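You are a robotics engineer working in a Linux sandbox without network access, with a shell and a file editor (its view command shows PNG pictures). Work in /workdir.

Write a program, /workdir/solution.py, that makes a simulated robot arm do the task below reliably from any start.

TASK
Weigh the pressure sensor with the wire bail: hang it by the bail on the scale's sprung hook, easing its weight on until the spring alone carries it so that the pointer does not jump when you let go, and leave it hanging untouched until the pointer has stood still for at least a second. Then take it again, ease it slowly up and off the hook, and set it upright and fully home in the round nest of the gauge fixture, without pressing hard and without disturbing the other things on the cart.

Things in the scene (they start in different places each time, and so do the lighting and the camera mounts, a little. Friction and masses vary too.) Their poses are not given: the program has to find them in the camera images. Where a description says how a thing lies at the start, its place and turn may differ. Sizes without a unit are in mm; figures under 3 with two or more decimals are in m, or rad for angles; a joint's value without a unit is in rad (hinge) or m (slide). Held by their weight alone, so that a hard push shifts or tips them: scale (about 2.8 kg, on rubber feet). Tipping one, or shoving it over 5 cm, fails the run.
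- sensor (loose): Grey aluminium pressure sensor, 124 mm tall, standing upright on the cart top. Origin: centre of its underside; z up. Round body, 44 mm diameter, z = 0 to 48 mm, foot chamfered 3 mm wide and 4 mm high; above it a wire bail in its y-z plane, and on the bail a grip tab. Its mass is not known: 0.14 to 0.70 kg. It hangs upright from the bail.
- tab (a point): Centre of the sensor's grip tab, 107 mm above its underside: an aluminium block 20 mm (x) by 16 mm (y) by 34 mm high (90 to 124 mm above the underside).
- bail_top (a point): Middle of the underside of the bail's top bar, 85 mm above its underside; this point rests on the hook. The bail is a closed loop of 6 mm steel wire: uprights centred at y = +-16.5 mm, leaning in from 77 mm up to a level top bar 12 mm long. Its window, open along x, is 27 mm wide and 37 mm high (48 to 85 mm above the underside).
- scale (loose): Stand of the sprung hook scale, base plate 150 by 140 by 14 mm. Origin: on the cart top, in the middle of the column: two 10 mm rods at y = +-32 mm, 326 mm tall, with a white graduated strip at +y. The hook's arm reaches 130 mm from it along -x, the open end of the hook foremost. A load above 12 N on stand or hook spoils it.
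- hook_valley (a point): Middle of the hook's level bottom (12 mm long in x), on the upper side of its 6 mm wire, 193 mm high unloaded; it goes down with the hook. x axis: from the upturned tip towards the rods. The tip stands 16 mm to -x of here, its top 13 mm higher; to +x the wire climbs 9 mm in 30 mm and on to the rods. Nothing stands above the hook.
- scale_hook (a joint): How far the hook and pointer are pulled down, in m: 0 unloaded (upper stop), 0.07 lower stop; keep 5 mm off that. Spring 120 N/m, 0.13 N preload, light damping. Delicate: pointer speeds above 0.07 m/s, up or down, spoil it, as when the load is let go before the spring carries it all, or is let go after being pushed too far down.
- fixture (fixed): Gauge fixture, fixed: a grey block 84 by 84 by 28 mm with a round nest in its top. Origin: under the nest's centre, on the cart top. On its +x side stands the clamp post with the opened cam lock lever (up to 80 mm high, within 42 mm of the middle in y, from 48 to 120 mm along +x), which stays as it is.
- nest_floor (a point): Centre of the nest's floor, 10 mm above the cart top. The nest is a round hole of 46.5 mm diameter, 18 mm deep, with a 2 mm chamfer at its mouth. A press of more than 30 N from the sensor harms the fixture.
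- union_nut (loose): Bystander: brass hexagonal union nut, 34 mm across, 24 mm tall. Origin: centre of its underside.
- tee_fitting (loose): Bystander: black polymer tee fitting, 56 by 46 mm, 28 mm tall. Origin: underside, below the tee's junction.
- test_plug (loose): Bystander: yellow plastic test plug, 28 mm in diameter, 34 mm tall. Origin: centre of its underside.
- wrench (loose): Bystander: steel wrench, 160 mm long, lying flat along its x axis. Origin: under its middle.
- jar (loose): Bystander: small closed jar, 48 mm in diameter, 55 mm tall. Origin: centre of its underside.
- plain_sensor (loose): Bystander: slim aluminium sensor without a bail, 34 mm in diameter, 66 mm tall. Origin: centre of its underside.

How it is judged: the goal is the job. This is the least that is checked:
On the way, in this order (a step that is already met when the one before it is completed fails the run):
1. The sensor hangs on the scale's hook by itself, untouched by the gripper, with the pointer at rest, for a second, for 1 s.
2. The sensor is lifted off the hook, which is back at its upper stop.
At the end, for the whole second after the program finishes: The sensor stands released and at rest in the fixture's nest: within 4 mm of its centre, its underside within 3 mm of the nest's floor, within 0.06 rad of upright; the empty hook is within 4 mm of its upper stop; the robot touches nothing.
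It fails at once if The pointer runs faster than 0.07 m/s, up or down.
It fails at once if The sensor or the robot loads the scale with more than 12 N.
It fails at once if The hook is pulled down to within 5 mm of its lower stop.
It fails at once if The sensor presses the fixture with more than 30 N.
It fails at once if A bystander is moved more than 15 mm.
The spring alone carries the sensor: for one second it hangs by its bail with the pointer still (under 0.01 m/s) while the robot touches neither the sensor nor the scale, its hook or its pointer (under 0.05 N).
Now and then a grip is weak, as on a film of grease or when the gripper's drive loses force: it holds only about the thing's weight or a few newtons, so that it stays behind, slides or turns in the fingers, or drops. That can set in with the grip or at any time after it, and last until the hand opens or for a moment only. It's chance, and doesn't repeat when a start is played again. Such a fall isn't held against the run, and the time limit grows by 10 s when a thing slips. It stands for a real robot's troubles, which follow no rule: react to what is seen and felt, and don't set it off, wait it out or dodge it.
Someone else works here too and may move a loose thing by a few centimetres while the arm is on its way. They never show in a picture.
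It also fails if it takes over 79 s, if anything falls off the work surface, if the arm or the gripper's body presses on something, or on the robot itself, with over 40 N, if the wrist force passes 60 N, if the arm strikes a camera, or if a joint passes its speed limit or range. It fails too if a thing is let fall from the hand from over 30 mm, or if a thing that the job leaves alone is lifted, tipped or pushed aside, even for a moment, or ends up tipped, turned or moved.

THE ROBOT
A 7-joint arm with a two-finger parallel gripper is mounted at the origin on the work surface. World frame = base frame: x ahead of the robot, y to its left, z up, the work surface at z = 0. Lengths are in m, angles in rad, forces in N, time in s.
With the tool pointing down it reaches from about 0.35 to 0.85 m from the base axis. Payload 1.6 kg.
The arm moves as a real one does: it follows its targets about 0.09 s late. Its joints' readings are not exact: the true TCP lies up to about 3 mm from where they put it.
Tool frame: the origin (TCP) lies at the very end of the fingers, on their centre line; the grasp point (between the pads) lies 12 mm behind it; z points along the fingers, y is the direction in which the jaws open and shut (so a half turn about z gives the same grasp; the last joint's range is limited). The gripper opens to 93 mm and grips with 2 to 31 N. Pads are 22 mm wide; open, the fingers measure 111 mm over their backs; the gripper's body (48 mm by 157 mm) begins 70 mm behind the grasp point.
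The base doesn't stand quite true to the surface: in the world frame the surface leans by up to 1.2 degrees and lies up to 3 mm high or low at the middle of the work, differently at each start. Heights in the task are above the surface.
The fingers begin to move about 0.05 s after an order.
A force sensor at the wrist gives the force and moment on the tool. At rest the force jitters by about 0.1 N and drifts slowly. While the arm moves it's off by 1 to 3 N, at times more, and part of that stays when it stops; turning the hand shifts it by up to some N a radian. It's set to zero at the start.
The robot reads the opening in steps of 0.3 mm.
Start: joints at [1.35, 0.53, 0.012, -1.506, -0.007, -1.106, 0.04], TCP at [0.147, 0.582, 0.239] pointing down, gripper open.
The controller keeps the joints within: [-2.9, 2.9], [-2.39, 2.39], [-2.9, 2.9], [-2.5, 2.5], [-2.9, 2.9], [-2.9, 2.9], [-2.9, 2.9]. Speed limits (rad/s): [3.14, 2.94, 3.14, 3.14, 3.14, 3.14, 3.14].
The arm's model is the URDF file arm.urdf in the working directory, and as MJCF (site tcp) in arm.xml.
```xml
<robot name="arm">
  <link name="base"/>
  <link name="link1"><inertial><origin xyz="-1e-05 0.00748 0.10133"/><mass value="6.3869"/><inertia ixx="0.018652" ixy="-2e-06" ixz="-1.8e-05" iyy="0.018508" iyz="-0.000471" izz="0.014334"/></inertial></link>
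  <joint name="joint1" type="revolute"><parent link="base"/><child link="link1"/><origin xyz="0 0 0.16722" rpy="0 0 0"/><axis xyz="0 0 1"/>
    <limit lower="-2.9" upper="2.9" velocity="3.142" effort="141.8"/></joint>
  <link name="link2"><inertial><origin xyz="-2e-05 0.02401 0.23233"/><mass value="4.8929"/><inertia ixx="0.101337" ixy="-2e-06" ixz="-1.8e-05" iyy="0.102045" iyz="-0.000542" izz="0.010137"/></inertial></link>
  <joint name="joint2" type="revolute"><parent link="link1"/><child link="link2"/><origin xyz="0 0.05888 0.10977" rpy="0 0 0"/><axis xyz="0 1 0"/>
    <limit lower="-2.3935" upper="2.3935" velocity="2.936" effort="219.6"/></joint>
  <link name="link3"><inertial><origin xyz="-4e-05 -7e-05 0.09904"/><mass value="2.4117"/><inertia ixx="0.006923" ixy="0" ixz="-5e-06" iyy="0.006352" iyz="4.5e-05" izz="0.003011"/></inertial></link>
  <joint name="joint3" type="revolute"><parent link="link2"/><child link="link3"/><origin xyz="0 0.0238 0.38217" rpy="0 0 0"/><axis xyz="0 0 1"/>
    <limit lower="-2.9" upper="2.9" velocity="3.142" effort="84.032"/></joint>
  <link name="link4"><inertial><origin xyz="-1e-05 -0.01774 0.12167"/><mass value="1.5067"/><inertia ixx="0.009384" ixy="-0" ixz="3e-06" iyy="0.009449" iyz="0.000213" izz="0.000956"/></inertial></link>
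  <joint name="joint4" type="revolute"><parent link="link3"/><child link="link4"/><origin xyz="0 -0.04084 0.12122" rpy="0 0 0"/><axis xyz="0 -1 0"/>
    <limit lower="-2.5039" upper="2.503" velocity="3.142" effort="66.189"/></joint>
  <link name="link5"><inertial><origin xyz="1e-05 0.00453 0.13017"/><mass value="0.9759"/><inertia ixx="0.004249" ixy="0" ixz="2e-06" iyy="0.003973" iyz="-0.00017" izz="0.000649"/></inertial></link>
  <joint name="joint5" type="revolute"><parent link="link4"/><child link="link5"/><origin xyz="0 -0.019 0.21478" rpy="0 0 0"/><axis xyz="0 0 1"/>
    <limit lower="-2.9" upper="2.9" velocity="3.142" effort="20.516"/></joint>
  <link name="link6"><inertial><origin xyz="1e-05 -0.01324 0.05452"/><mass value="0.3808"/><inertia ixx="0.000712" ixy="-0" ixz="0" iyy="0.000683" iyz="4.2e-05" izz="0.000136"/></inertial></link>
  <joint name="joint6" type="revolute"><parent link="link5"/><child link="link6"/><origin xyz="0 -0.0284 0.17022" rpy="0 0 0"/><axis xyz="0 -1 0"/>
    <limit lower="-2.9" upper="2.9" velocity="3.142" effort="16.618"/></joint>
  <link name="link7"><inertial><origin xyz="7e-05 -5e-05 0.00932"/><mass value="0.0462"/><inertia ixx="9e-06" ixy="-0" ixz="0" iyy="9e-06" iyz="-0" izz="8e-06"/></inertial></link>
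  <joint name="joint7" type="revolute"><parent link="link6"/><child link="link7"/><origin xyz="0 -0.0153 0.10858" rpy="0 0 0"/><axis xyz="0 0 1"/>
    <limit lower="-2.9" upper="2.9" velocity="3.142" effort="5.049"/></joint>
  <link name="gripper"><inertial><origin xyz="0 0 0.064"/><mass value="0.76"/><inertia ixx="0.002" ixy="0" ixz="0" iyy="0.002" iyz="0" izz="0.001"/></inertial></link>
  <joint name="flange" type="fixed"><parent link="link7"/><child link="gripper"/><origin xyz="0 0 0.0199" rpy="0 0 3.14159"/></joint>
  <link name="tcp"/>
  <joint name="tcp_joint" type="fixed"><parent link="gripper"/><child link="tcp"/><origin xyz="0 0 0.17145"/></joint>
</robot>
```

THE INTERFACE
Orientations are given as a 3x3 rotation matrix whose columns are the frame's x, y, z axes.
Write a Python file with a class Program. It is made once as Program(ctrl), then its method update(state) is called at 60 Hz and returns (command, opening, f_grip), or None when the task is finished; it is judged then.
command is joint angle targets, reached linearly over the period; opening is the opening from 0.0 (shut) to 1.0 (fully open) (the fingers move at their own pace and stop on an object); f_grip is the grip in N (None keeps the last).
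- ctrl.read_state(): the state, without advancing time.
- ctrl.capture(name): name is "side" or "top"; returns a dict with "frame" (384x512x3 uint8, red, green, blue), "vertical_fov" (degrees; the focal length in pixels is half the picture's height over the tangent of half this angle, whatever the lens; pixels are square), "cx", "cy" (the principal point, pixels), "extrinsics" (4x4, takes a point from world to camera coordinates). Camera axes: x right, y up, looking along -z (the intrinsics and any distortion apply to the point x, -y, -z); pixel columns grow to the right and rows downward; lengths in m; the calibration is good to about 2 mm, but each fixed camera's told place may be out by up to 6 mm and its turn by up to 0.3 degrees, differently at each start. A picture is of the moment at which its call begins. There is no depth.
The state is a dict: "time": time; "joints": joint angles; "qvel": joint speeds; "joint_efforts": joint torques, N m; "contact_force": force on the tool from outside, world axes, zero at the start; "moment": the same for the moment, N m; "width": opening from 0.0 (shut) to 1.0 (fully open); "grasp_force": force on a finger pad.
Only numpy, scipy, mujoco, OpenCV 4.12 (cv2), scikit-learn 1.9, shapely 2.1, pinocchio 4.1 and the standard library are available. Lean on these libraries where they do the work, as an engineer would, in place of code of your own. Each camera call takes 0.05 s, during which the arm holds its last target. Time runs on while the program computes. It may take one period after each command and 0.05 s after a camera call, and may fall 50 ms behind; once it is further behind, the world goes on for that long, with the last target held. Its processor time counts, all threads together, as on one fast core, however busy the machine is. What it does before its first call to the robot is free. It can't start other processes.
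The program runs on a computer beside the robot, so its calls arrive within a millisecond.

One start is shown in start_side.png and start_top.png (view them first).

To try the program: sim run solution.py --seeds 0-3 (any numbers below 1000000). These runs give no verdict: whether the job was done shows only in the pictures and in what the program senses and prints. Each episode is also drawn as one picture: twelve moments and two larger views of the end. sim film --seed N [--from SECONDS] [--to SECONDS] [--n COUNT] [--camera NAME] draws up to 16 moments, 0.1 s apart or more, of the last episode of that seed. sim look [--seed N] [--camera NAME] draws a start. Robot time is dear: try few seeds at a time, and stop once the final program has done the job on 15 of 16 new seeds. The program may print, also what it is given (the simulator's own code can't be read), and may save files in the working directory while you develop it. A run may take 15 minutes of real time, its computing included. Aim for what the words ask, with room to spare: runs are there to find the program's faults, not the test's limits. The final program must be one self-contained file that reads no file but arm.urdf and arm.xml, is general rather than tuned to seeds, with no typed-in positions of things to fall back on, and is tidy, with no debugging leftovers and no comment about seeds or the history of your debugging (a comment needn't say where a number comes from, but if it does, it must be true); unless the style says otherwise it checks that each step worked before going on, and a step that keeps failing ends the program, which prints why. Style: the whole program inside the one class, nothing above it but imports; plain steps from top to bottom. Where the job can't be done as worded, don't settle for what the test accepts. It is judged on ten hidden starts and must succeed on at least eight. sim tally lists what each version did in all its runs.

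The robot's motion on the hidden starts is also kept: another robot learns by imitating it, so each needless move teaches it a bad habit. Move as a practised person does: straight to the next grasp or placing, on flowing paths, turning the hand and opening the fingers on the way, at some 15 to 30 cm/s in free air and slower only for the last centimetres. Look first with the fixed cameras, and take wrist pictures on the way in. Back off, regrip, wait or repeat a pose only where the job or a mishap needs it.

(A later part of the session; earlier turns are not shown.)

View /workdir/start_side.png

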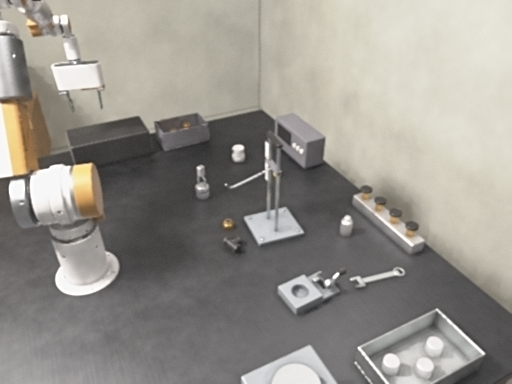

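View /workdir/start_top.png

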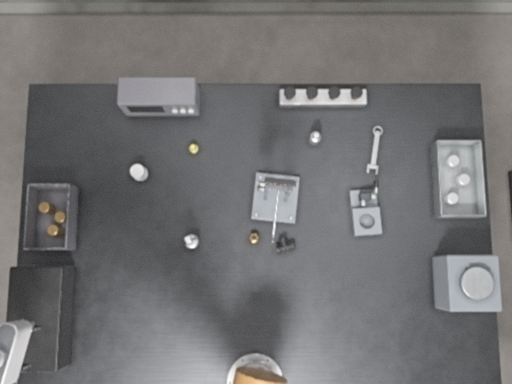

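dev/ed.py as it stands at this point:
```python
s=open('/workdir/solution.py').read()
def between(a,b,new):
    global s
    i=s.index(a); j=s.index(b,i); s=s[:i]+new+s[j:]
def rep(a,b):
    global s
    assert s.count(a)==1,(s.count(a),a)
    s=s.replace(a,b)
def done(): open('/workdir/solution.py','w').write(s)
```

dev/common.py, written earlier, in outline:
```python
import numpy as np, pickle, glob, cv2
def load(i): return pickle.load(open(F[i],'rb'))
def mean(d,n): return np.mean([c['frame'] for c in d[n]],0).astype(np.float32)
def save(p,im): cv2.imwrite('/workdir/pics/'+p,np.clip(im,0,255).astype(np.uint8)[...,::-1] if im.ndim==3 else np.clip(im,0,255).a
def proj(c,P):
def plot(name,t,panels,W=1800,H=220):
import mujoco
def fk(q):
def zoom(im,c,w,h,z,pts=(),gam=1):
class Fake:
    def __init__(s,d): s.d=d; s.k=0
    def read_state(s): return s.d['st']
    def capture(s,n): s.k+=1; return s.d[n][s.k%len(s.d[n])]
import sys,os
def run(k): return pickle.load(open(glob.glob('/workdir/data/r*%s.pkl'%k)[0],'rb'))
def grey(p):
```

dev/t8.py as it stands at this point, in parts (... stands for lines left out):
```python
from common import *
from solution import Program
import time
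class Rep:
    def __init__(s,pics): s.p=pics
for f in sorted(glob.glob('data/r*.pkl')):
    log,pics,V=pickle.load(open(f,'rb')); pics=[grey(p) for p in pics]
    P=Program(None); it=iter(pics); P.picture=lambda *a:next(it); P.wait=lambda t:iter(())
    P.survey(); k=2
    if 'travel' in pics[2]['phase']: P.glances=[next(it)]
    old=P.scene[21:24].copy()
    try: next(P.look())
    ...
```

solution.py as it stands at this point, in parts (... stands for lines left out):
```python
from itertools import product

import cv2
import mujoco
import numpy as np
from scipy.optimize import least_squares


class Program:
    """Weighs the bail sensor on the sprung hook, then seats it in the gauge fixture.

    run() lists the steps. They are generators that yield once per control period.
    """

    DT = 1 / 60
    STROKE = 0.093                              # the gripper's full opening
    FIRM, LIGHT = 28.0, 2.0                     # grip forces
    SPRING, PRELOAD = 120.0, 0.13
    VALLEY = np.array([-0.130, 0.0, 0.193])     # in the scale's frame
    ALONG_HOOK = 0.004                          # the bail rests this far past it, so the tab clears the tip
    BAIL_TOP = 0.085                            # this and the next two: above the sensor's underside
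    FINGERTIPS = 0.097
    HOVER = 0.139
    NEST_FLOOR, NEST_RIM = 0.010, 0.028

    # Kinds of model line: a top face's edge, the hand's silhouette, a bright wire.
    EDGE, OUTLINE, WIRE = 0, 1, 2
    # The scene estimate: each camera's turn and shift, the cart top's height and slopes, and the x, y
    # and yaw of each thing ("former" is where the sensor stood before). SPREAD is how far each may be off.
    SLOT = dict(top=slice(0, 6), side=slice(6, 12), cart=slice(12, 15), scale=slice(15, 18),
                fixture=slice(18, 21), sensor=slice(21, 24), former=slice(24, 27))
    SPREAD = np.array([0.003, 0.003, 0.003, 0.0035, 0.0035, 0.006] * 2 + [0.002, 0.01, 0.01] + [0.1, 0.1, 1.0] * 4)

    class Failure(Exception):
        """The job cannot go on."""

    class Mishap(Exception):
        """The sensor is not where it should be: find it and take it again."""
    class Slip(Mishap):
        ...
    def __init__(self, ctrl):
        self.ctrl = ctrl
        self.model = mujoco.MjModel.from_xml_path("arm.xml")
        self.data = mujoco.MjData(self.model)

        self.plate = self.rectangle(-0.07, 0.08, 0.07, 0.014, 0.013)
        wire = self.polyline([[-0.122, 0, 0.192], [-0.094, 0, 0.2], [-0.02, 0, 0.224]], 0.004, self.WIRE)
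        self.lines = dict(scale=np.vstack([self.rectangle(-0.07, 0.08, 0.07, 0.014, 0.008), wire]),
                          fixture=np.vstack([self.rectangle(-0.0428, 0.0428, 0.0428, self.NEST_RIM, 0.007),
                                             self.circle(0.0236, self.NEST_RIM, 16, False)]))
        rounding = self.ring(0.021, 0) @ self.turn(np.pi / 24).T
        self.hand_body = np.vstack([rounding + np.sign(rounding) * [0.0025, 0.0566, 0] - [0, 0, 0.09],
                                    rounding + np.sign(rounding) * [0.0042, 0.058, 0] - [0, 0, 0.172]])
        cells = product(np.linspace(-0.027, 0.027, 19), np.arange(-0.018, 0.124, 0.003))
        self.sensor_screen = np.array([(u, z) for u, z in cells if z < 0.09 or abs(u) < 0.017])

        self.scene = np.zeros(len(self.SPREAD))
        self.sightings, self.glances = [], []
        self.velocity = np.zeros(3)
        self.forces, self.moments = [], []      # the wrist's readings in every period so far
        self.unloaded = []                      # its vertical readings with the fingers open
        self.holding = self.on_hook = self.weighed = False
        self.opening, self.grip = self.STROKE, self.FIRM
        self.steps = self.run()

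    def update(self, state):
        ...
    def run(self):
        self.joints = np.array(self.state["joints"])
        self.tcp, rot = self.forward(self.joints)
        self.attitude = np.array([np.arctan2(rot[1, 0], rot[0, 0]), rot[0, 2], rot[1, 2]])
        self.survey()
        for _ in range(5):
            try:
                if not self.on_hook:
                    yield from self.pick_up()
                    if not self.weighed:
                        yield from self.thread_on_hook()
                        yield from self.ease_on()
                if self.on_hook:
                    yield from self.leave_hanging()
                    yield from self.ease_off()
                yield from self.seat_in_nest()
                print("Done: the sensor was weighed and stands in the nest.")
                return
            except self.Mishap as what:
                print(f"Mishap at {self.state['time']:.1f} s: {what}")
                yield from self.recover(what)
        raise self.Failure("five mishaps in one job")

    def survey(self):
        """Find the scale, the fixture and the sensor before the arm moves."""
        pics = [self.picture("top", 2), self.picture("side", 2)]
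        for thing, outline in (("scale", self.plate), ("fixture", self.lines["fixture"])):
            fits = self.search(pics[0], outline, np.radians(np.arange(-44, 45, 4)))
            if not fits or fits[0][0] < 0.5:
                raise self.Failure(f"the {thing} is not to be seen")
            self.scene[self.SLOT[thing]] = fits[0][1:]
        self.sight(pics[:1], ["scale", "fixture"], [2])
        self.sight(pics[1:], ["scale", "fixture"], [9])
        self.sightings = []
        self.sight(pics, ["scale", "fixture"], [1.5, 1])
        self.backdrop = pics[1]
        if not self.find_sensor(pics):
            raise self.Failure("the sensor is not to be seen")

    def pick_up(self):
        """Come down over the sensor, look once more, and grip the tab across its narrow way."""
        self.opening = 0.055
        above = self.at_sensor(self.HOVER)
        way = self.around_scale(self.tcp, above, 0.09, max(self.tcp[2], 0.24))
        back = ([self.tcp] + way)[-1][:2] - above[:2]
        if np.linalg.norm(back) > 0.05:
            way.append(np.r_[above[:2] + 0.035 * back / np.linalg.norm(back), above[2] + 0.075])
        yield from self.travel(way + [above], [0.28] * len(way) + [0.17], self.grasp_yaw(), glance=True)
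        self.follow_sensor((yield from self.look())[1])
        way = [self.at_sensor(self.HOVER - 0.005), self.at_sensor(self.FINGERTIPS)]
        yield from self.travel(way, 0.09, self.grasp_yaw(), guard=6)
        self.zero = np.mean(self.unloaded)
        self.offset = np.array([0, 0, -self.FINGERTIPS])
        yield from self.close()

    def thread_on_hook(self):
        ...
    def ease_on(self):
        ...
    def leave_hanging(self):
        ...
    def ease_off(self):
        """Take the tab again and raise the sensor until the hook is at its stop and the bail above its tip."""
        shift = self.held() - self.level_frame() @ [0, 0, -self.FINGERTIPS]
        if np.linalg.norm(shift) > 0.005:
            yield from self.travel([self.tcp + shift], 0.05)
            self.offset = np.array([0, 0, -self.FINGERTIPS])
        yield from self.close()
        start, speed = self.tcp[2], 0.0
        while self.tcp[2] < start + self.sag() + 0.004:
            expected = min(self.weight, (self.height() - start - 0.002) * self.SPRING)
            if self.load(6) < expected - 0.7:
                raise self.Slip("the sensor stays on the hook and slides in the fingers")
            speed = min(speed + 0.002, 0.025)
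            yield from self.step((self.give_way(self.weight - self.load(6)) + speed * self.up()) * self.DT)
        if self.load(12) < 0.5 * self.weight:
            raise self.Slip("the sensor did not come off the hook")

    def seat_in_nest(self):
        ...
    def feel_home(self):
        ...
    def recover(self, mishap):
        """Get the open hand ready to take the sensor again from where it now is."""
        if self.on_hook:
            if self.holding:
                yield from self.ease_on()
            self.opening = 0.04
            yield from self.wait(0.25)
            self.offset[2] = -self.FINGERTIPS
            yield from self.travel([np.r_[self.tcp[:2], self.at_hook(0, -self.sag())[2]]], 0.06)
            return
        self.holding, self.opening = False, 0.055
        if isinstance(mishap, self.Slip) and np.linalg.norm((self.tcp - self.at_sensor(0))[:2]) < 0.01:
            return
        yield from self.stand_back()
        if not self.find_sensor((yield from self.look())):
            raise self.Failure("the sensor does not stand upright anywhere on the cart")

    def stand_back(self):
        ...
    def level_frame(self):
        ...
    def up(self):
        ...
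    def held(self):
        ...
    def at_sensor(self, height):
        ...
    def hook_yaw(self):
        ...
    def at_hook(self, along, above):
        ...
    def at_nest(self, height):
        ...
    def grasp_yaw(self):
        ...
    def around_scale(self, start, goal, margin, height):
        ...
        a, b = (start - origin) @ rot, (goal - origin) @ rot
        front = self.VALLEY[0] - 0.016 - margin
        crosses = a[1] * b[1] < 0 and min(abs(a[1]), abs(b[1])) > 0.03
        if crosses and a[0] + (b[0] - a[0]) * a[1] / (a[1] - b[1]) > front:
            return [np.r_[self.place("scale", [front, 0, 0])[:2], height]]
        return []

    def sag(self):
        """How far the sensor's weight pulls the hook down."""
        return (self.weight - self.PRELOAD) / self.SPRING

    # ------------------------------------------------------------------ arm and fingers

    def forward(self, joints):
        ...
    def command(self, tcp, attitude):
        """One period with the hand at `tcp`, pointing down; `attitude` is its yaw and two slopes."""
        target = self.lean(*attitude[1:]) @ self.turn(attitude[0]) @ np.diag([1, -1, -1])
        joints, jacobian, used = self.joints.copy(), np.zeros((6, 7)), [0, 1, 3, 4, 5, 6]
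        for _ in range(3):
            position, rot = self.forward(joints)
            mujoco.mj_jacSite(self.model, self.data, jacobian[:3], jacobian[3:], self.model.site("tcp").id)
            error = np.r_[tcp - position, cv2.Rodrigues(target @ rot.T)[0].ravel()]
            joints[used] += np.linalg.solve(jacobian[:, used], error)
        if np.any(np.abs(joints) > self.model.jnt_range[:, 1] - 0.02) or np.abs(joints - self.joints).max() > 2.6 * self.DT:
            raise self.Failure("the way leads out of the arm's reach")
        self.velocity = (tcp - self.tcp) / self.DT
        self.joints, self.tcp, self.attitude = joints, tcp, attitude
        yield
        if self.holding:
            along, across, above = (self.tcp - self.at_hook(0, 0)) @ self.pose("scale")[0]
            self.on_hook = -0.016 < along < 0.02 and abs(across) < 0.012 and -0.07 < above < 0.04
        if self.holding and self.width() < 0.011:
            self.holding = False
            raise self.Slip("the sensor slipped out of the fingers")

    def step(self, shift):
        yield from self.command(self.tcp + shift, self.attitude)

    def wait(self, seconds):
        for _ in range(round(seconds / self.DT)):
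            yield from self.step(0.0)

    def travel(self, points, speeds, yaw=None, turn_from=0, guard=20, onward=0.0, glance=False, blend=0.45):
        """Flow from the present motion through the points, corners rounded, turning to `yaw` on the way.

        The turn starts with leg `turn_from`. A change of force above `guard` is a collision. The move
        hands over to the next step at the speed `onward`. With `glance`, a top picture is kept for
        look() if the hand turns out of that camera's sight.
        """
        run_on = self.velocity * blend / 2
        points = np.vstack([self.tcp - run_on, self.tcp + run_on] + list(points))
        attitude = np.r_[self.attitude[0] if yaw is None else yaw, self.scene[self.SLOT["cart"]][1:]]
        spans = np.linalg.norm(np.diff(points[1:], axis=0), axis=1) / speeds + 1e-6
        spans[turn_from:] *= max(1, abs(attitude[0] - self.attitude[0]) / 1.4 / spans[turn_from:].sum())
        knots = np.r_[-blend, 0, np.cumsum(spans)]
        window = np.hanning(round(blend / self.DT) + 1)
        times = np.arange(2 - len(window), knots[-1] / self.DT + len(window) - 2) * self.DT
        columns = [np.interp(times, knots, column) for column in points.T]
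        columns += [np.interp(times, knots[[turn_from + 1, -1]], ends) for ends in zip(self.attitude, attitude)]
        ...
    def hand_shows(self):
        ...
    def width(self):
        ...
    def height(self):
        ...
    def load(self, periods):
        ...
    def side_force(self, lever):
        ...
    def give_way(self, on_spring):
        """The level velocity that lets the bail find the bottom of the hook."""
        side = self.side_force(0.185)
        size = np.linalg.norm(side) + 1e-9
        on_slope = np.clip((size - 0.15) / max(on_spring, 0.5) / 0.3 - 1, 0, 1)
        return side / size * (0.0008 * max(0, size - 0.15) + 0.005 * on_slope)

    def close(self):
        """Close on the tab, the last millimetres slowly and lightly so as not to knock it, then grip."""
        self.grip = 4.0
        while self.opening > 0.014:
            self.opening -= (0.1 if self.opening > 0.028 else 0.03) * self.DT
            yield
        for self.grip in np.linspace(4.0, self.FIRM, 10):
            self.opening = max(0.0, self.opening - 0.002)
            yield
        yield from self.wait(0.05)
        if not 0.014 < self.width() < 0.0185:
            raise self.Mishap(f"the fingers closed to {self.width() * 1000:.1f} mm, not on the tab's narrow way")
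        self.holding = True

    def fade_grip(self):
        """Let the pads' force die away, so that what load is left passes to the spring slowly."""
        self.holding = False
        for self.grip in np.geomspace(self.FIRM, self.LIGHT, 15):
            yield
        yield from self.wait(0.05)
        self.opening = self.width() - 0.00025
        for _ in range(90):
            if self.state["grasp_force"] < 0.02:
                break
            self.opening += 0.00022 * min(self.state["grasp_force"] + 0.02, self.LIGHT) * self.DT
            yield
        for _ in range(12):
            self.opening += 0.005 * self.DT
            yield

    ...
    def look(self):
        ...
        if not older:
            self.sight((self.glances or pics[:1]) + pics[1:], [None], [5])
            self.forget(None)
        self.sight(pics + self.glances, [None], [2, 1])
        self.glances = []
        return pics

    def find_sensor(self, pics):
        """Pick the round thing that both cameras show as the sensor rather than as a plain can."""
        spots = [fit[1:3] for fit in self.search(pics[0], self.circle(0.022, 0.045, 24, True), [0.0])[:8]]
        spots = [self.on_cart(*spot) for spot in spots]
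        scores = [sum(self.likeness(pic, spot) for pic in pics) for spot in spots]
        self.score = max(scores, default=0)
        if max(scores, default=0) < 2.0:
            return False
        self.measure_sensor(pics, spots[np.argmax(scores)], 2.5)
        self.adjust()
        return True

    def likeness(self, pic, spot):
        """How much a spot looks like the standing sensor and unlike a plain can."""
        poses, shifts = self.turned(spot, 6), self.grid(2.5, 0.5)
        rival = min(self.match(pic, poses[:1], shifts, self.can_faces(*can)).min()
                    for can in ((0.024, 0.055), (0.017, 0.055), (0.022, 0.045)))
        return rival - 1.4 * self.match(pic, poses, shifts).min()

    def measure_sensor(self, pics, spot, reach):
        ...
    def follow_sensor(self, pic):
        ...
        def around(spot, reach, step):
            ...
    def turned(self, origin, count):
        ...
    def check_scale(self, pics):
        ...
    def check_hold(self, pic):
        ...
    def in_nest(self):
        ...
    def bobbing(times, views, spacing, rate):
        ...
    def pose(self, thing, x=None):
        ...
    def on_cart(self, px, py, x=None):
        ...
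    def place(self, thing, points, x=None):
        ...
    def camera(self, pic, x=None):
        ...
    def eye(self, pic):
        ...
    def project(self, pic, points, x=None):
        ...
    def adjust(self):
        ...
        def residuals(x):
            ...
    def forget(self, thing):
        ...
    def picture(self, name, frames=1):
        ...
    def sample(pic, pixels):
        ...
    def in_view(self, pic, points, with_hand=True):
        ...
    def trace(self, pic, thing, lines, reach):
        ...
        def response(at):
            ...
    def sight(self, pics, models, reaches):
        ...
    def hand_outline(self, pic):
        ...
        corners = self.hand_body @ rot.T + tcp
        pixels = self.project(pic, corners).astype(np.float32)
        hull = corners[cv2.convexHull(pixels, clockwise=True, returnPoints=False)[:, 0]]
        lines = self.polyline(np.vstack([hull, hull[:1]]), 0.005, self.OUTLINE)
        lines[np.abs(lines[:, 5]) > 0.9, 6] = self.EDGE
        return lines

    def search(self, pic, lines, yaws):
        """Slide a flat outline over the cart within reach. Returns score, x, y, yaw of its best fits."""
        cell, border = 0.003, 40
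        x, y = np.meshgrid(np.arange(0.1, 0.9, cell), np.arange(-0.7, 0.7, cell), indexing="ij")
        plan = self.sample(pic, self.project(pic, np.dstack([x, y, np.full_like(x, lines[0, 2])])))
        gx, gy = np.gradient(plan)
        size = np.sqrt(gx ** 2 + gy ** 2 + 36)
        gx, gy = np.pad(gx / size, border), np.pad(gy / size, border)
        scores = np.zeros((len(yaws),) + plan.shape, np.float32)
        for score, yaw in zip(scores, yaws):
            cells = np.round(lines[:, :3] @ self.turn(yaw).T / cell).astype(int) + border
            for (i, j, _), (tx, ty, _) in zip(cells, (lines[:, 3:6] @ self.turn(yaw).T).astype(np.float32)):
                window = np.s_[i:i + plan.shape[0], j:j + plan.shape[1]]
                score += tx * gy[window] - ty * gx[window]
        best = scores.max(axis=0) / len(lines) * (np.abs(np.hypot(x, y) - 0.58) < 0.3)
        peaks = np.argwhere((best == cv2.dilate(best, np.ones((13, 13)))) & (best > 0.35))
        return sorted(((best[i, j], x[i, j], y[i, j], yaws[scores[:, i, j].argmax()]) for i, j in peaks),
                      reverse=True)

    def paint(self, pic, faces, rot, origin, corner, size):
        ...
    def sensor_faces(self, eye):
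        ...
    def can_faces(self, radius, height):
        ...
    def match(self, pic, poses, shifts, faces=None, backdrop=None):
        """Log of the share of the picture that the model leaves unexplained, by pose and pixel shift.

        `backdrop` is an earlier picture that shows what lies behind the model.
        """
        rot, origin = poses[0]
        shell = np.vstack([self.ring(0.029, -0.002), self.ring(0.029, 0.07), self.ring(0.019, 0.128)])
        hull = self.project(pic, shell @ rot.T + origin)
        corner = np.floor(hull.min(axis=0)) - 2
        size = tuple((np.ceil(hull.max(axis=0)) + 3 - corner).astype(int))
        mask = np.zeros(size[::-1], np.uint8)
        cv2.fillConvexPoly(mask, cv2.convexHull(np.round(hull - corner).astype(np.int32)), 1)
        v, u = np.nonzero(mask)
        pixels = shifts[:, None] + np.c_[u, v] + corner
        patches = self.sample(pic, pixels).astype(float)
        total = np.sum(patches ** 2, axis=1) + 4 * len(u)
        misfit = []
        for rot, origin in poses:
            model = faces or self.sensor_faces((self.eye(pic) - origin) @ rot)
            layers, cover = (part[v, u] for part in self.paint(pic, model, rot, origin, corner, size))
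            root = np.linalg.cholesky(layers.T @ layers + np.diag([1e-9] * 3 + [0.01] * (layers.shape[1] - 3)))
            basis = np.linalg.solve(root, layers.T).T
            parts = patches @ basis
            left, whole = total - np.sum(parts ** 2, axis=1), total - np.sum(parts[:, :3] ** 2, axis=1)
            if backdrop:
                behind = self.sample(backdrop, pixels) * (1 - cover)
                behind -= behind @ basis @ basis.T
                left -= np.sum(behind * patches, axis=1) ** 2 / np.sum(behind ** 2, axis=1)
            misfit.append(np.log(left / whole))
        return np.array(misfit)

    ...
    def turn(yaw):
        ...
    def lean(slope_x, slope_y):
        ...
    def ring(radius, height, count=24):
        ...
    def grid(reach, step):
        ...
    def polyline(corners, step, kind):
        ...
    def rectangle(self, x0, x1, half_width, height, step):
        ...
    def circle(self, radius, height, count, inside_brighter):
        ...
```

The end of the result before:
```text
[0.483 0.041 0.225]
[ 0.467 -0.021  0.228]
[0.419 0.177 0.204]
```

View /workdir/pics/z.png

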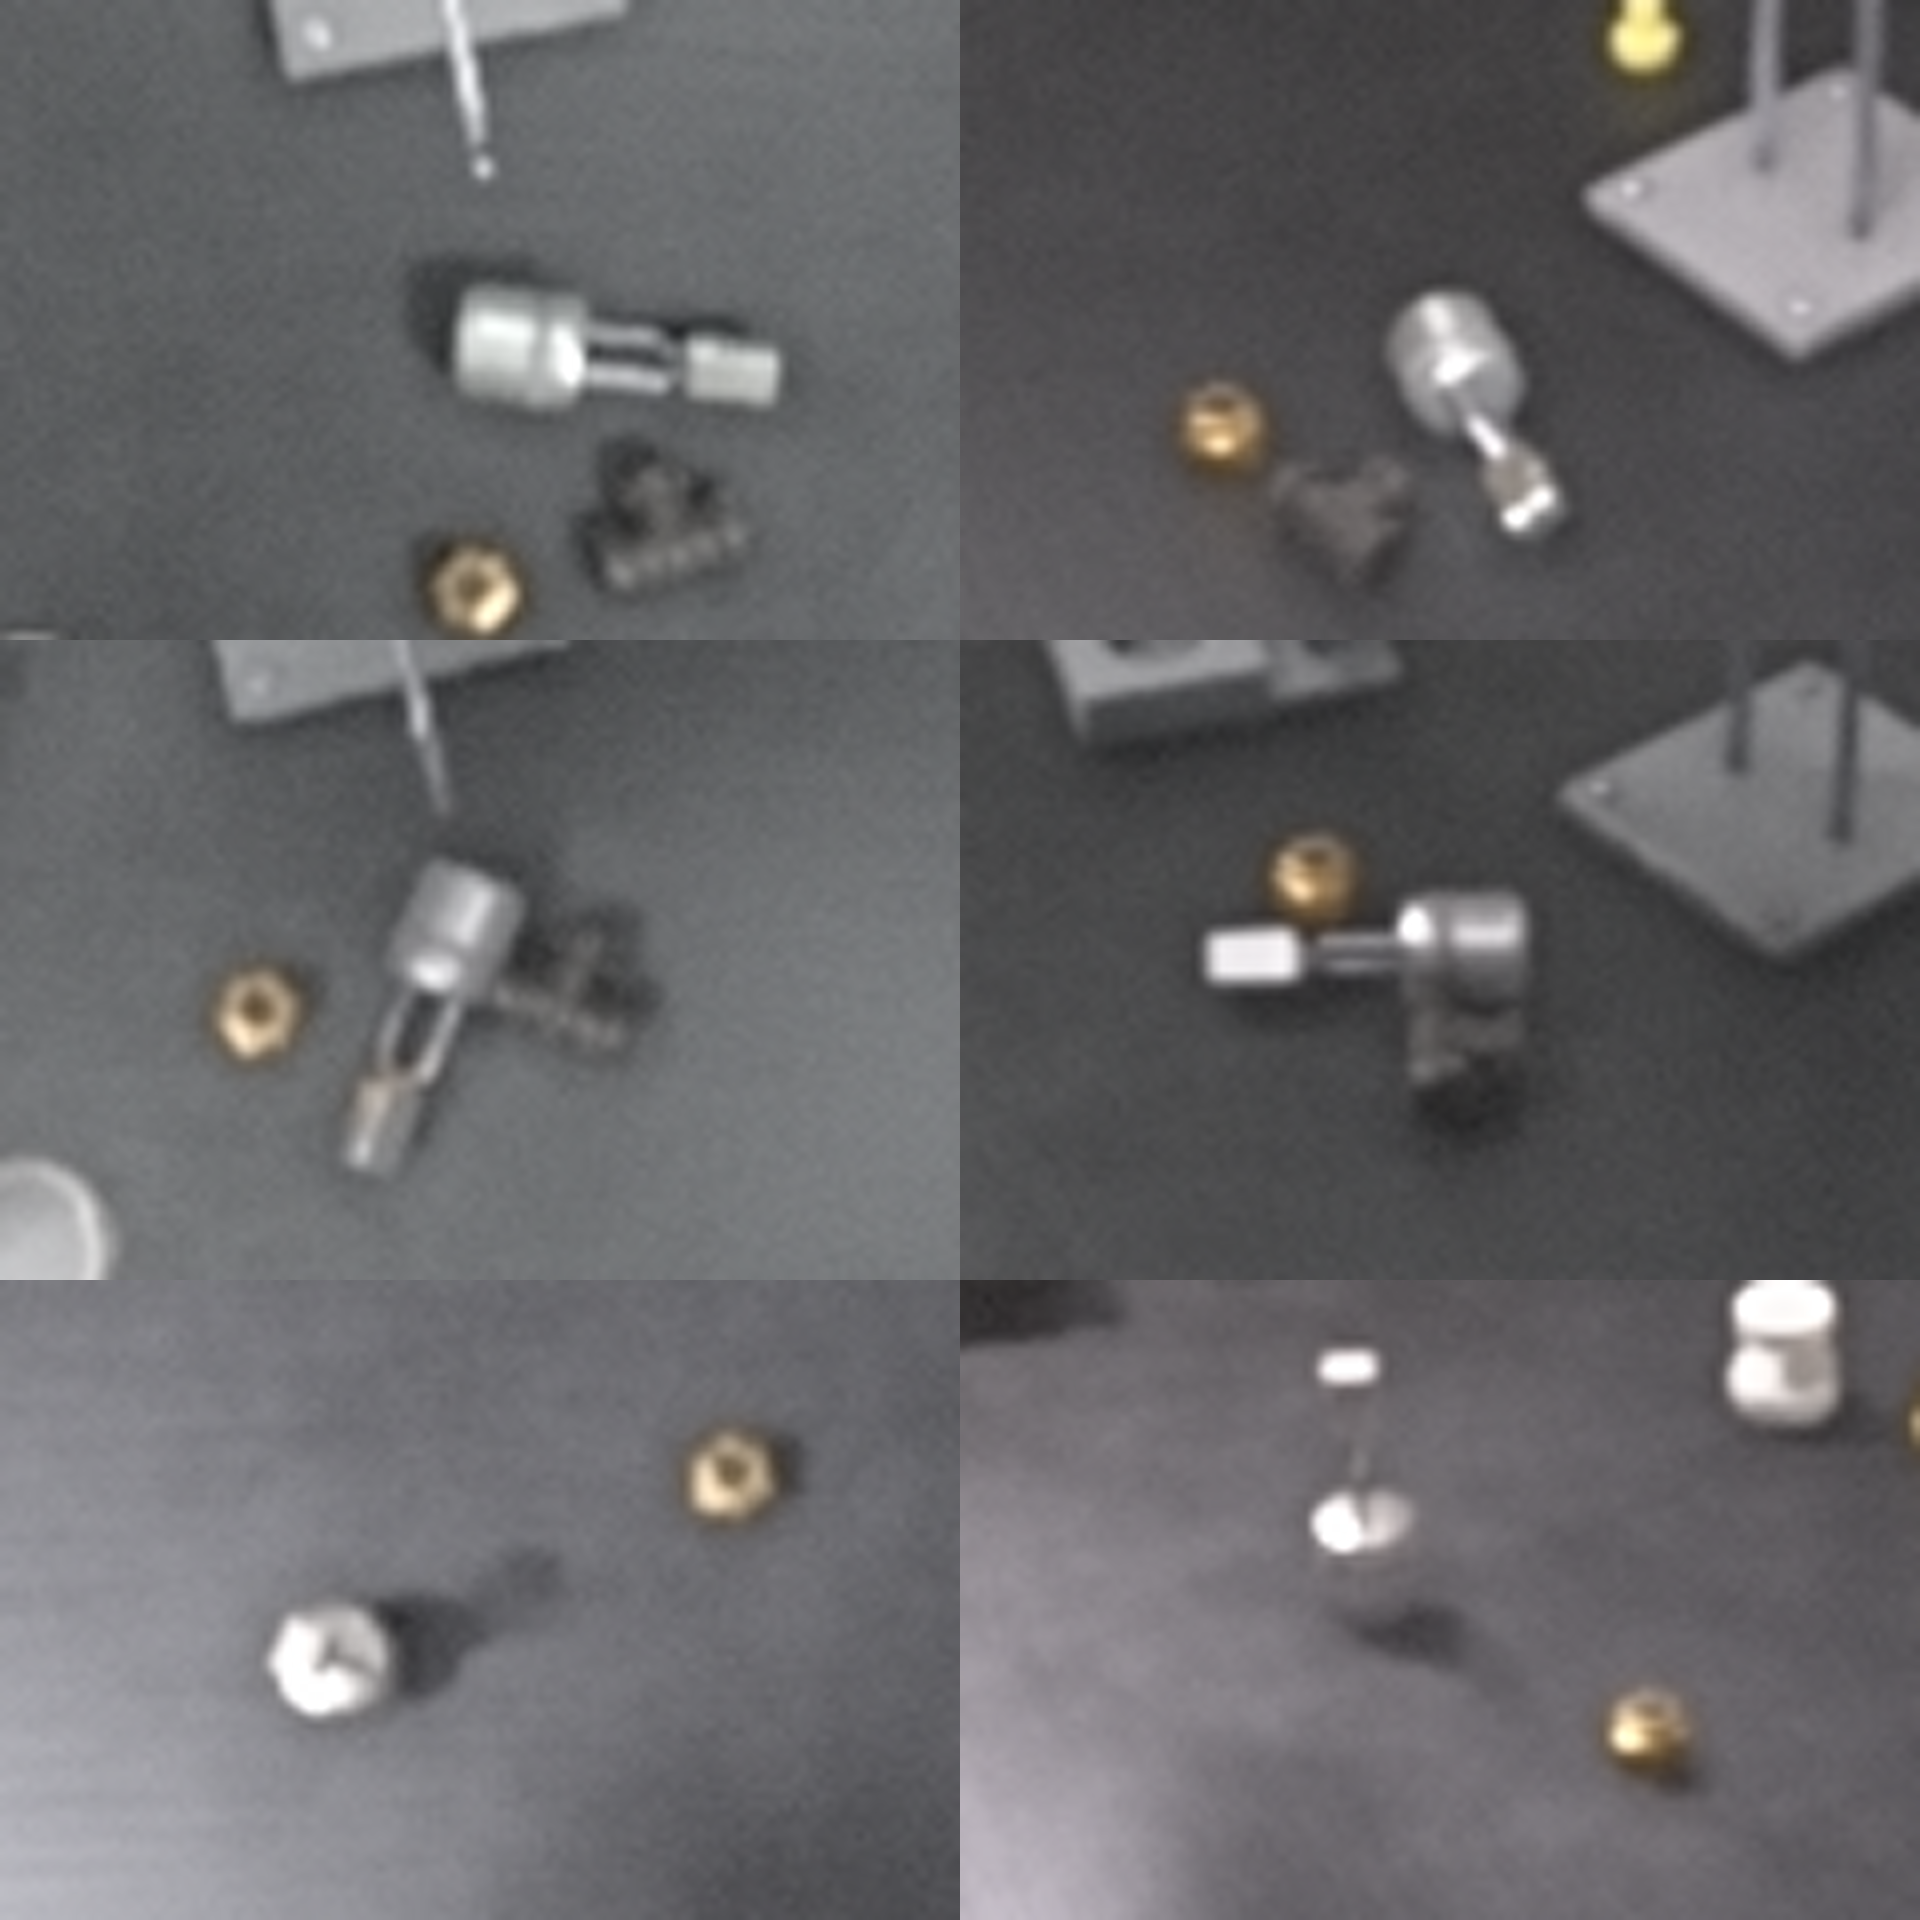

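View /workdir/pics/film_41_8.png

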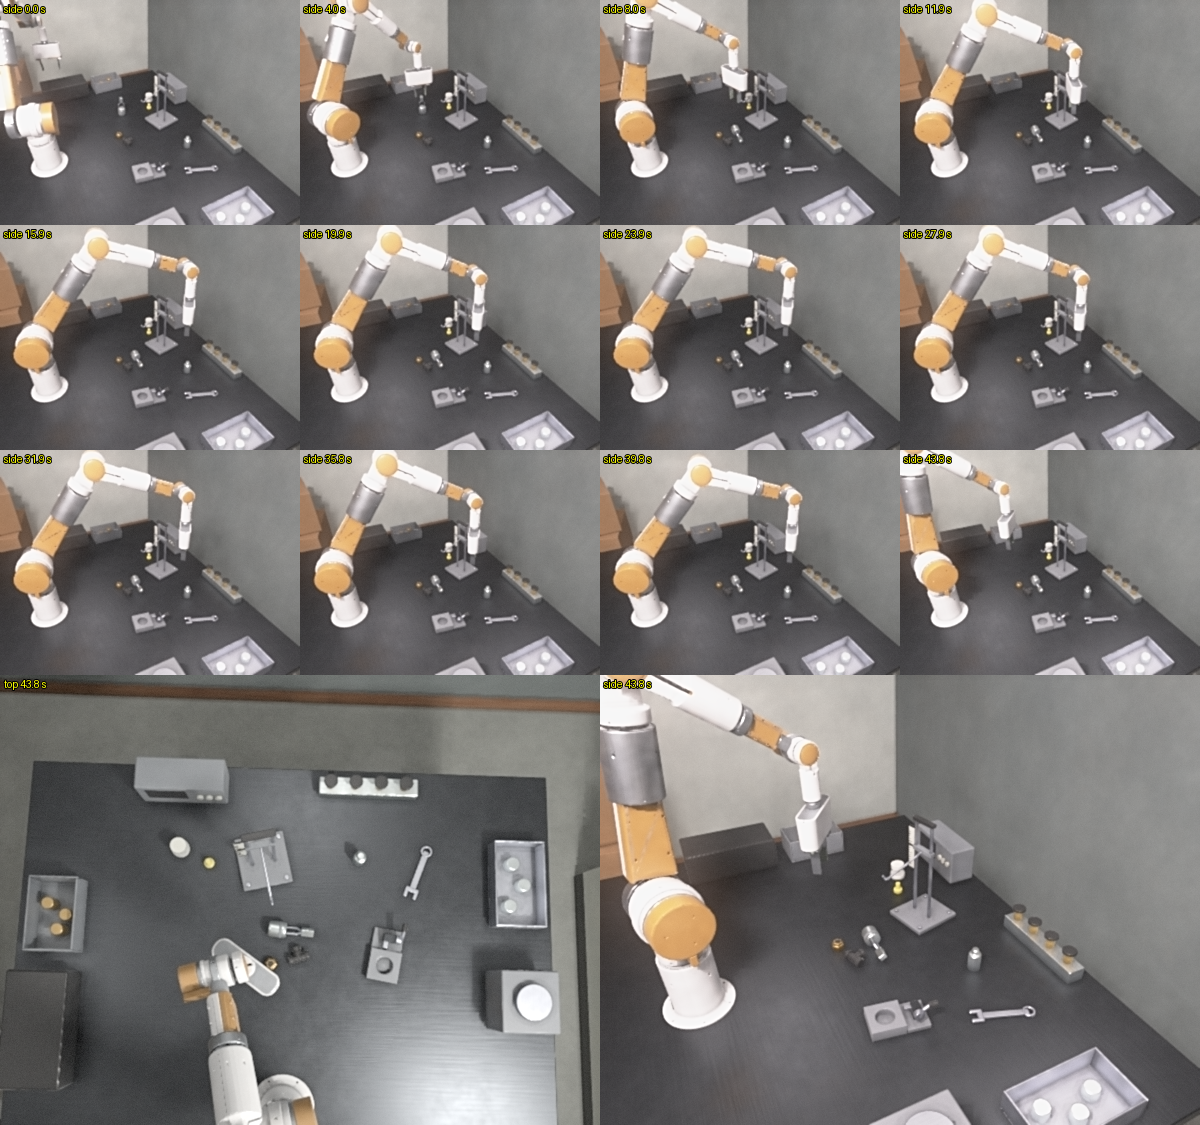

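```bash
cd /workdir/dev; python - <<'E'
from ed import *
rep("from scipy.optimize import least_squares\n","from scipy.optimize import least_squares\nfrom shapely import LineString\n")
rep('''        rounding = self.ring(0.021''','''        self.lines["fallen"] = np.vstack([self.rectangle(-0.061, -0.017, 0.02, 0.024, 0.005),
                                          self.rectangle(0.028, 0.062, 0.0095, 0.024, 0.005)])
        rounding = self.ring(0.021''')
rep("former=slice(24, 27))","former=slice(24, 27), fallen=slice(27, 30))")
rep("[0.1, 0.1, 1.0] * 4","[0.1, 0.1, 1.0] * 5")
between("                yield from self.seat_in_nest()\n","    def survey",'''                yield from self.seat_in_nest()
                break
            except self.Mishap as what:
                print(f"Mishap at {self.state['time']:.1f} s: {what}.")
                yield from self.recover(what)
                if self.weighed and not self.on_hook and self.in_nest():
                    break
        else:
            raise self.Failure("five mishaps in one job")
        print("Done: the sensor was weighed and stands in the nest.")

''')
rep('''        yield from self.stand_back()
        if not self.find_sensor((yield from self.look())):
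            raise self.Failure("the sensor does not stand upright anywhere on the cart")
''','''        for _ in range(3):
            lost_at = self.tcp
            yield from self.stand_back()
            pics = yield from self.look()
            if self.find_sensor(pics, lost_at) or self.weighed and self.in_nest():
                return
            if not self.find_fallen(pics[0], lost_at):
                raise self.Failure("the sensor is not to be seen where it was lost")
            yield from self.stand_up()
        raise self.Failure("the fallen sensor cannot be stood up")

    def stand_up(self):
        """Take the fallen sensor's tab lightly, so that it can turn in the fingers, and swing it up about its foot."""
        rot, middle = self.pose("fallen")
        foot, lying = middle - 0.058 * rot[:, 0], self.scene[self.SLOT["fallen"]][2]
        bearing = np.arctan2(foot[1], foot[0])
        yaw = lying + np.pi * np.round((bearing - lying) / np.pi)
        rises = np.linspace(0, np.pi / 2, 13)
        reach = 0.106 * np.cos(rises) - 0.022 * np.sin(rises)
        height = np.maximum(0.106 * np.sin(rises) + 0.022 * np.cos(rises), 0.11 * np.sin(rises) + 0.019 * np.cos(rises))
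        away = (self.hook_yaw() - lying) % (2 * np.pi) - np.pi
        for swing in (0.0, 0.5 * away, away):
            turns = swing * np.clip(rises / 0.9 - 0.3, 0, 1)
            arc = [foot + self.level_frame() @ self.turn(lying + a) @ [r, 0, h - 0.012]
                   for a, r, h in zip(turns, reach, height)]
            if abs(yaw + swing - bearing) < 2.5 and all(map(self.clears_hook, arc, yaw + turns)):
                break
        else:
            raise self.Failure("the fallen sensor lies too close to the hook")
        self.opening = 0.04
        over = np.r_[arc[0][:2], 0.22]
        way = self.around_scale(self.tcp, over, 0.09, 0.25) + [over]
        yield from self.travel(way, 0.25, yaw, onward=0.1)
        yield from self.travel([arc[0] + 0.04 * self.up(), arc[0]], [0.2, 0.05], yaw, guard=6)
        yield from self.squeeze()
        self.grip = 3.0
        for part, turn in ((arc[1:3], 0.0), (arc[3:10], swing), (arc[10:], swing)):
            yield from self.travel(part, 0.08, yaw + turn, onward=0.07 * (part[-1] is not arc[-1]))
        self.opening = 0.055
        yield from self.wait(0.4)
''')
rep('''        yield from self.travel(way + [above], [0.28] * len(way)''','''        if not self.clears_hook(above, self.grasp_yaw()):
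            raise self.Failure("the sensor stands too close to the hook")
        yield from self.travel(way + [above], [0.28] * len(way)''')
rep('''    def sag(self):''','''    def clears_hook(self, tcp, yaw):
        """Whether, seen from above, the gripper's body keeps off the hook and its arm."""
        ends = tcp + np.array([[0, -0.056, 0], [0, 0.056, 0]]) @ self.turn(yaw).T
        arm = self.place("scale", [self.VALLEY - [0.016, 0, 0], self.VALLEY * [0, 0, 1]])
        return LineString(ends[:, :2]).distance(LineString(arm[:, :2])) > 0.032

    def sag(self):''')
between("    def close(","    def fade_grip",'''    def squeeze(self):
        """Close the fingers, the last millimetres slowly and lightly so as not to knock the tab, then grip."""
        self.grip = 4.0
        while self.opening > 0.014:
            self.opening -= (0.1 if self.opening > 0.028 else 0.03) * self.DT
            yield from self.step(0.0)
        for self.grip in np.linspace(4.0, self.FIRM, 10):
            self.opening = max(0.0, self.opening - 0.002)
            yield from self.step(0.0)
        yield from self.wait(0.05)

    def grip_tab(self):
        yield from self.squeeze()
        if not 0.014 < self.width() < 0.0185:
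            raise self.Mishap(f"the fingers closed to {self.width() * 1000:.1f} mm, not on the tab's narrow way")
        self.holding = True

''')
import ed
ed.s=ed.s.replace("self.close()","self.grip_tab()")
between("    def find_sensor","    def likeness",'''    def find_sensor(self, pics, near=None):
        """Pick the round thing that both cameras show as the standing sensor rather than as a plain can."""
        fits = self.search(pics[0], self.circle(0.022, 0.045, 24, True), [0.0], near)
        spots = [self.on_cart(x, y) for _, x, y, _ in fits[:8]]
        rot, origin = self.pose("fixture")
        for spot in spots:
            if np.abs((spot - origin) @ rot).max() < 0.042:
                ray = self.eye(pics[0]) - spot
                spot += ray / ray[2] * self.NEST_RIM
        scores = [sum(self.likeness(pic, spot) for pic in pics) for spot in spots]
        self.score = max(scores, default=0)
        if max(scores, default=0) < 2.3:
            return False
        self.measure_sensor(pics, spots[np.argmax(scores)], 2.5)
        self.adjust()
        return True

    def find_fallen(self, pic, near):
        """Find the sensor lying on its side; its frame's x axis runs from the foot to the tab."""
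        fits = self.search(pic, self.lines["fallen"], np.radians(np.arange(0, 360, 6)), near)
        print("fallen", np.round(fits[:3], 3))
        if not fits or fits[0][0] < 0.55:
            return False
        self.forget("fallen")
        self.scene[self.SLOT["fallen"]] = fits[0][1:]
        return bool(self.sight([pic], ["fallen"], [1.5, 1]))

''')
rep("def search(self, pic, lines, yaws):","def search(self, pic, lines, yaws, near=None):")
rep('''        peaks = np.argwhere(''','''        if near is not None:
            best *= np.hypot(x - near[0], y - near[1]) < 0.2
        peaks = np.argwhere(''')
rep('''                behind = self.sample(backdrop, pixels) * (1 - cover)
                behind -= behind @ basis @ basis.T
                left -= np.sum(behind * patches, axis=1) ** 2 / np.sum(behind ** 2, axis=1)
''','''                behind = self.sample(backdrop, pixels)
                left -= explained(behind * (1 - cover), basis)
                whole -= explained(behind, basis[:, :3])
''')
rep('''        misfit = []
        for rot, origin in poses:''','''
        def explained(layer, basis):
            layer = layer - layer @ basis @ basis.T
            return np.sum(layer * patches, axis=1) ** 2 / np.sum(layer ** 2, axis=1)

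        misfit = []
        for rot, origin in poses:''')
rep('''            if self.load(6) < expected - 0.7:
''','''            if self.load(6) < expected - 0.7 or self.state["grasp_force"] < 0.75 * self.FIRM:
''')
rep("the sensor stays on the hook and slides in the fingers","the grip gives way as the sensor is lifted from the hook")
done()
E
cat > t9.py <<'E'
from common import *
from solution import Program
ims=[]
for f in sorted(glob.glob('data/r*.pkl'))[4:]:
    log,pics,V=pickle.load(open(f,'rb')); pics=[grey(p) for p in pics]; P=Program(None); P.backdrop=pics[1]
    print(f[-12:],'gf min',sorted(round(l['grasp_force'],1) for l in log if l['phase'] in('ease_off/step','ease_on/step','seat_in_nest/travel') and l['op']==0)[:1])
    for i,p in enumerate(pics):
        P.scene=np.r_[pics[min(i+1,len(pics)-1)]['scene'],np.zeros(9)][:30]
        if p['name']=='side' and p['holding']: P.offset=np.array([0,0,-.097]); P.check_hold(p)
        if p['name']=='side' and (i==len(pics)-1 or p['phase']=='pick_up/look' and i<5): P.picture=lambda n:p; print(p['phase'],end=' '); P.in_nest()
        if p['phase']=='recover/look' and p['name']=='top':
            t=[l for l in log if l['time']<p['time']-1.2][-1]['p']; print('find',P.find_sensor(pics[i:i+2],t),P.score)
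            if P.find_fallen(p,t): ims.append(zoom(p['frame'],P.project(p,P.place('fallen',[0,0,.02])),60,60,8,[P.project(p,P.place('fallen',P.lines['fallen'][:,:3]))]))
            if len(ims)==1: break
save('z.png',np.hstack(ims[:4]))
E
OMP_NUM_THREADS=1 python t9.py
```

View /workdir/pics/z.png

```text
91061437.pkl gf min [27.9]
pick_up/look nest 2.1593205283036596 [ 5. -1.]
hold -2.4945879665431416 [ 6.  0. -3.]
hold -2.1591324614312644 [ 4.5  0.  -4. ]
seat_in_nest/look nest -1.23508659540754 [0.5 0. ]
14044036.pkl gf min [13.7]
pick_up/look nest 1.5513654513729638 [ 6. -2.]
hold -1.4239585545666442 [-0.5  0.   2. ]
hold -2.21512887651822 [-0.5  0.  -2. ]
seat_in_nest/look nest -0.9158874373838396 [ 0.5 -0.5]
91575795.pkl gf min [27.9]
pick_up/look nest 2.9455340465686324 [-6. -1.]
hold -2.3916638507330363 [ 0.5  0.  -1. ]
hold -2.579528208331003 [2. 0. 0.]
seat_in_nest/look nest -1.89134251198444 [0.  0.5]
76009749.pkl gf min [28.0]
pick_up/look nest 1.807335377300643 [-4.  4.]
hold -2.451774953983584 [-1.  0.  0.]
hold -2.326999506314249 [-1.  0.  0.]
seat_in_nest/look nest -2.0965506483363145 [0.  0.5]
09393981.pkl gf min [26.3]
pick_up/look nest 3.486667161658847 [-6. -1.]
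hold -2.0243779305519354 [ 6.5  0.  -4. ]
hold -2.2098713943411825 [ 6.  0. -3.]
seat_in_nest/look nest -1.8982392096613625 [-0.5  0.5]
23385948.pkl gf min [27.6]
pick_up/look nest 2.112204045775723 [4. 0.]
hold -2.4106174149328576 [-1.  0.  3.]
hold -1.9303565378555 [-3.5  0.   4. ]
seat_in_nest/look nest -1.2985477355502812 [0.5 0. ]
38699861.pkl gf min [28.0]
pick_up/look nest 1.3231427227087416 [6. 0.]
hold -1.9150988033202205 [0. 0. 1.]
hold -0.9171999351472093 [ 1.  0. -2.]
seat_in_nest/look nest -1.3957908165197237 [0. 0.]
61342832.pkl gf min [4.2]
pick_up/look nest 2.6728136059708594 [-6. -2.]
hold -3.13650505081085 [-1.5  0.   2. ]
hold -2.488067982344868 [-1.  0. -1.]
seat_in_nest/look nest -1.5929844125999484 [0.5 0. ]
90608347.pkl gf min []
pick_up/look nest 1.584452866205038 [-6. -1.]
find False 1.8406526810159212
fallen [[ 0.845  0.445  0.005  2.827]
 [ 0.58   0.52  -0.019  5.969]
 [ 0.498  0.655 -0.019  0.209]]
25727420.pkl gf min []
pick_up/look nest 1.9833680771489246 [6. 2.]
find False 1.6737957369748317
fallen [[ 0.922  0.475 -0.013  4.608]
 [ 0.594  0.439  0.02   3.351]
 [ 0.589  0.445 -0.001  3.875]]
find False 2.1357611685263476
fallen [[ 0.918  0.475 -0.013  4.608]
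 [ 0.594  0.448  0.002  3.875]
 [ 0.578  0.517  0.035  0.209]]
find False 2.252525580770828
fallen [[ 0.911  0.475 -0.013  4.608]
 [ 0.598  0.448 -0.001  3.875]
 [ 0.594  0.517  0.032  0.209]]
find False 2.2233422180642535
fallen [[ 0.911  0.472 -0.013  4.608]
 [ 0.593  0.439  0.02   3.351]
 [ 0.584  0.481  0.065  1.466]]
find False 2.209563522982371
fallen [[ 0.909  0.475 -0.013  4.608]
 [ 0.601  0.445 -0.001  3.875]
 [ 0.582  0.484  0.065  1.466]]
recover/look nest 2.0035241670587354 [6. 1.]
61079071.pkl gf min [28.0]
pick_up/look nest 1.870373611074105 [-5.  4.]
find True 3.3306985090889367
fallen [[0.607 0.4   0.206 4.712]
 [0.57  0.427 0.215 5.445]
 [0.54  0.364 0.245 3.142]]
hold -2.223586063719157 [-1.  0.  0.]
hold -2.3509912515683316 [0. 0. 0.]
seat_in_nest/in_nest nest -1.8311352771139577 [0. 0.]
```

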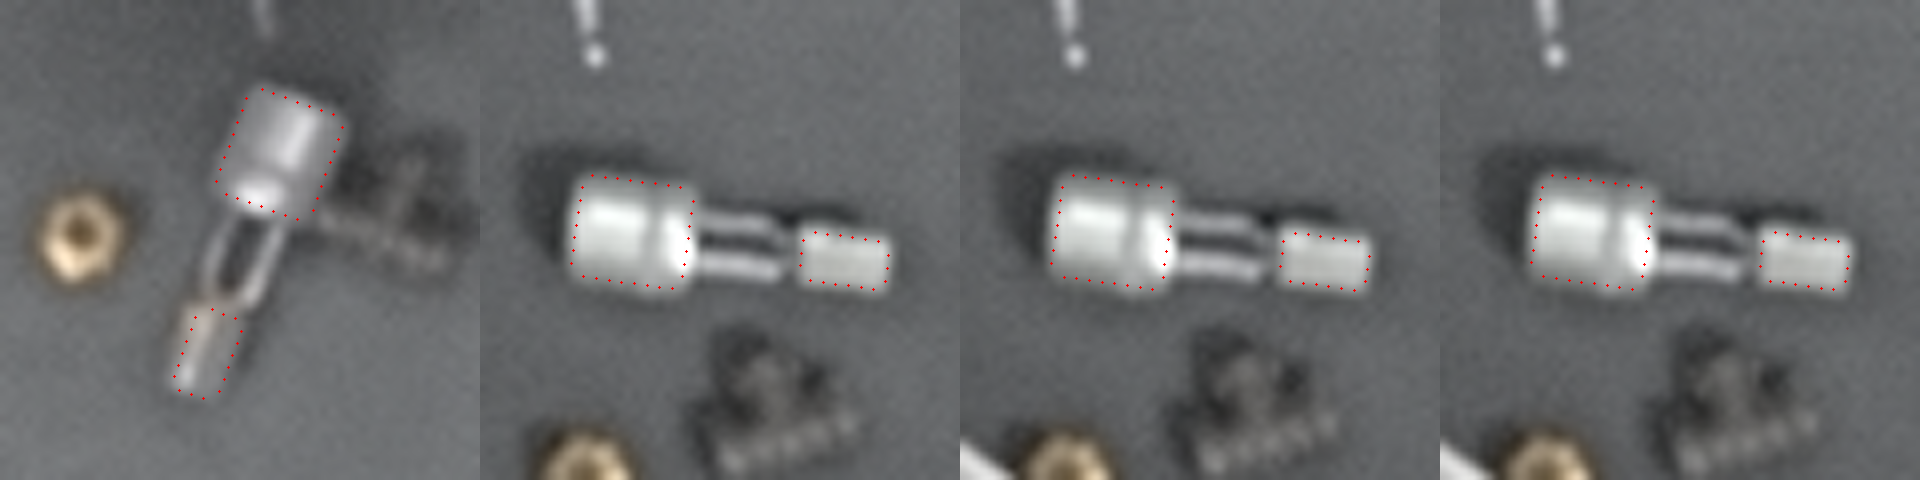

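```bash
cd /workdir/dev; python - <<'E'
from common import *
from solution import Program
for k in('14044036','61342832','09393981'):
    log,pics,V=run(k)
    print([(round(l['time'],2),l['phase'],round(l['grasp_force'],1),round(l['contact_force'][2],1).item()) for l in log if l['op']==0 and l['grip']==28 and l['grasp_force']<27 and 'close' not in l['phase']][:40:2])
o=[]
for i in range(24):
    P=Program(Fake(load(i))); p=P.picture('top'); o.append(P.search(p,P.lines['fallen'],np.radians(np.arange(0,360,6)))[0][:3])
print(np.array(o).T)
E
```

```text
[(18.38, 'ease_off/step', 19.4, 0.4), (18.41, 'ease_off/step', 14.9, 0.2), (18.44, 'ease_off/step', 14.0, 0.4), (18.48, 'ease_off/step', 13.8, 0.3), (18.51, 'ease_off/step', 13.7, 0.1), (18.54, 'ease_off/step', 13.7, 0.1), (18.57, 'ease_off/step', 13.7, -0.4), (18.61, 'ease_off/step', 13.7, -0.5), (18.64, 'ease_off/step', 13.7, -0.1), (18.68, 'ease_off/step', 13.7, -0.6), (18.71, 'ease_off/step', 13.7, -0.5), (18.74, 'ease_off/step', 13.7, -0.5), (18.77, 'ease_off/step', 13.7, -0.8), (18.81, 'ease_off/step', 13.7, -1.0), (18.84, 'ease_off/step', 13.7, -0.8), (18.88, 'ease_off/step', 13.7, -0.9), (18.91, 'ease_off/step', 13.7, -1.2), (18.94, 'ease_off/step', 13.7, -1.2), (18.98, 'ease_off/step', 13.7, -1.1), (19.01, 'ease_off/step', 13.7, -1.2)]
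[(16.49, 'ease_off/step', 21.0, 0.0), (16.52, 'ease_off/step', 7.1, 0.0), (16.56, 'ease_off/step', 4.7, 0.1), (16.59, 'ease_off/step', 4.3, 0.1), (16.62, 'ease_off/step', 4.2, -0.1), (16.66, 'ease_off/step', 4.2, 0.3), (16.69, 'ease_off/step', 4.2, -0.3), (16.73, 'ease_off/step', 4.2, -0.4), (16.76, 'ease_off/step', 4.2, -0.8), (16.79, 'ease_off/step', 4.2, -0.6), (16.82, 'ease_off/step', 4.2, -0.7), (16.86, 'ease_off/step', 4.2, -0.7), (16.89, 'ease_off/step', 4.2, -0.6), (16.93, 'ease_off/step', 4.2, -0.7)]
[(11.8, 'thread_on_hook/travel', 26.3, -0.9), (11.83, 'thread_on_hook/travel', 26.3, -0.9), (11.87, 'thread_on_hook/travel', 26.3, -1.1), (11.9, 'thread_on_hook/travel', 26.3, -1.1), (11.93, 'thread_on_hook/travel', 26.3, -1.5), (11.97, 'thread_on_hook/travel', 26.3, -3.9), (12.0, 'thread_on_hook/travel', 26.3, -6.2), (12.03, 'thread_on_hook/travel', 26.3, -6.5), (12.07, 'thread_on_hook/travel', 26.3, -6.8), (12.1, 'thread_on_hook/travel', 26.3, -6.8), (12.13, 'thread_on_hook/travel', 26.3, -7.1), (12.17, 'thread_on_hook/travel', 26.3, -7.1), (12.2, 'thread_on_hook/travel', 26.3, -6.8), (12.23, 'thread_on_hook/travel', 26.3, -6.2), (12.27, 'thread_on_hook/travel', 26.3, -5.7), (12.3, 'thread_on_hook/travel', 26.3, -5.4), (12.33, 'thread_on_hook/travel', 26.3, -5.4), (12.37, 'thread_on_hook/travel', 26.3, -5.6), (12.4, 'thread_on_hook/travel', 26.3, -5.0), (12.43, 'thread_on_hook/travel', 26.3, -6.1)]
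[[ 0.627  0.673  0.659  0.714  0.689  0.667  0.608  0.745  0.617  0.629  0.633  0.614  0.661  0.649  0.609  0.702  0.592  0.642  0.615  0.665  0.583  0.646  0.697  0.638]
 [ 0.484  0.706  0.61   0.697  0.721  0.625  0.454  0.67   0.472  0.679  0.508  0.499  0.682  0.715  0.727  0.715  0.646  0.454  0.655  0.439  0.463  0.613  0.661  0.577]
 [ 0.347  0.269 -0.334  0.254  0.317  0.359  0.605  0.284  0.602  0.263  0.353 -0.259  0.008  0.272  0.335  0.335  0.305  0.62   0.068  0.14  -0.256  0.323  0.308 -0.133]]
```

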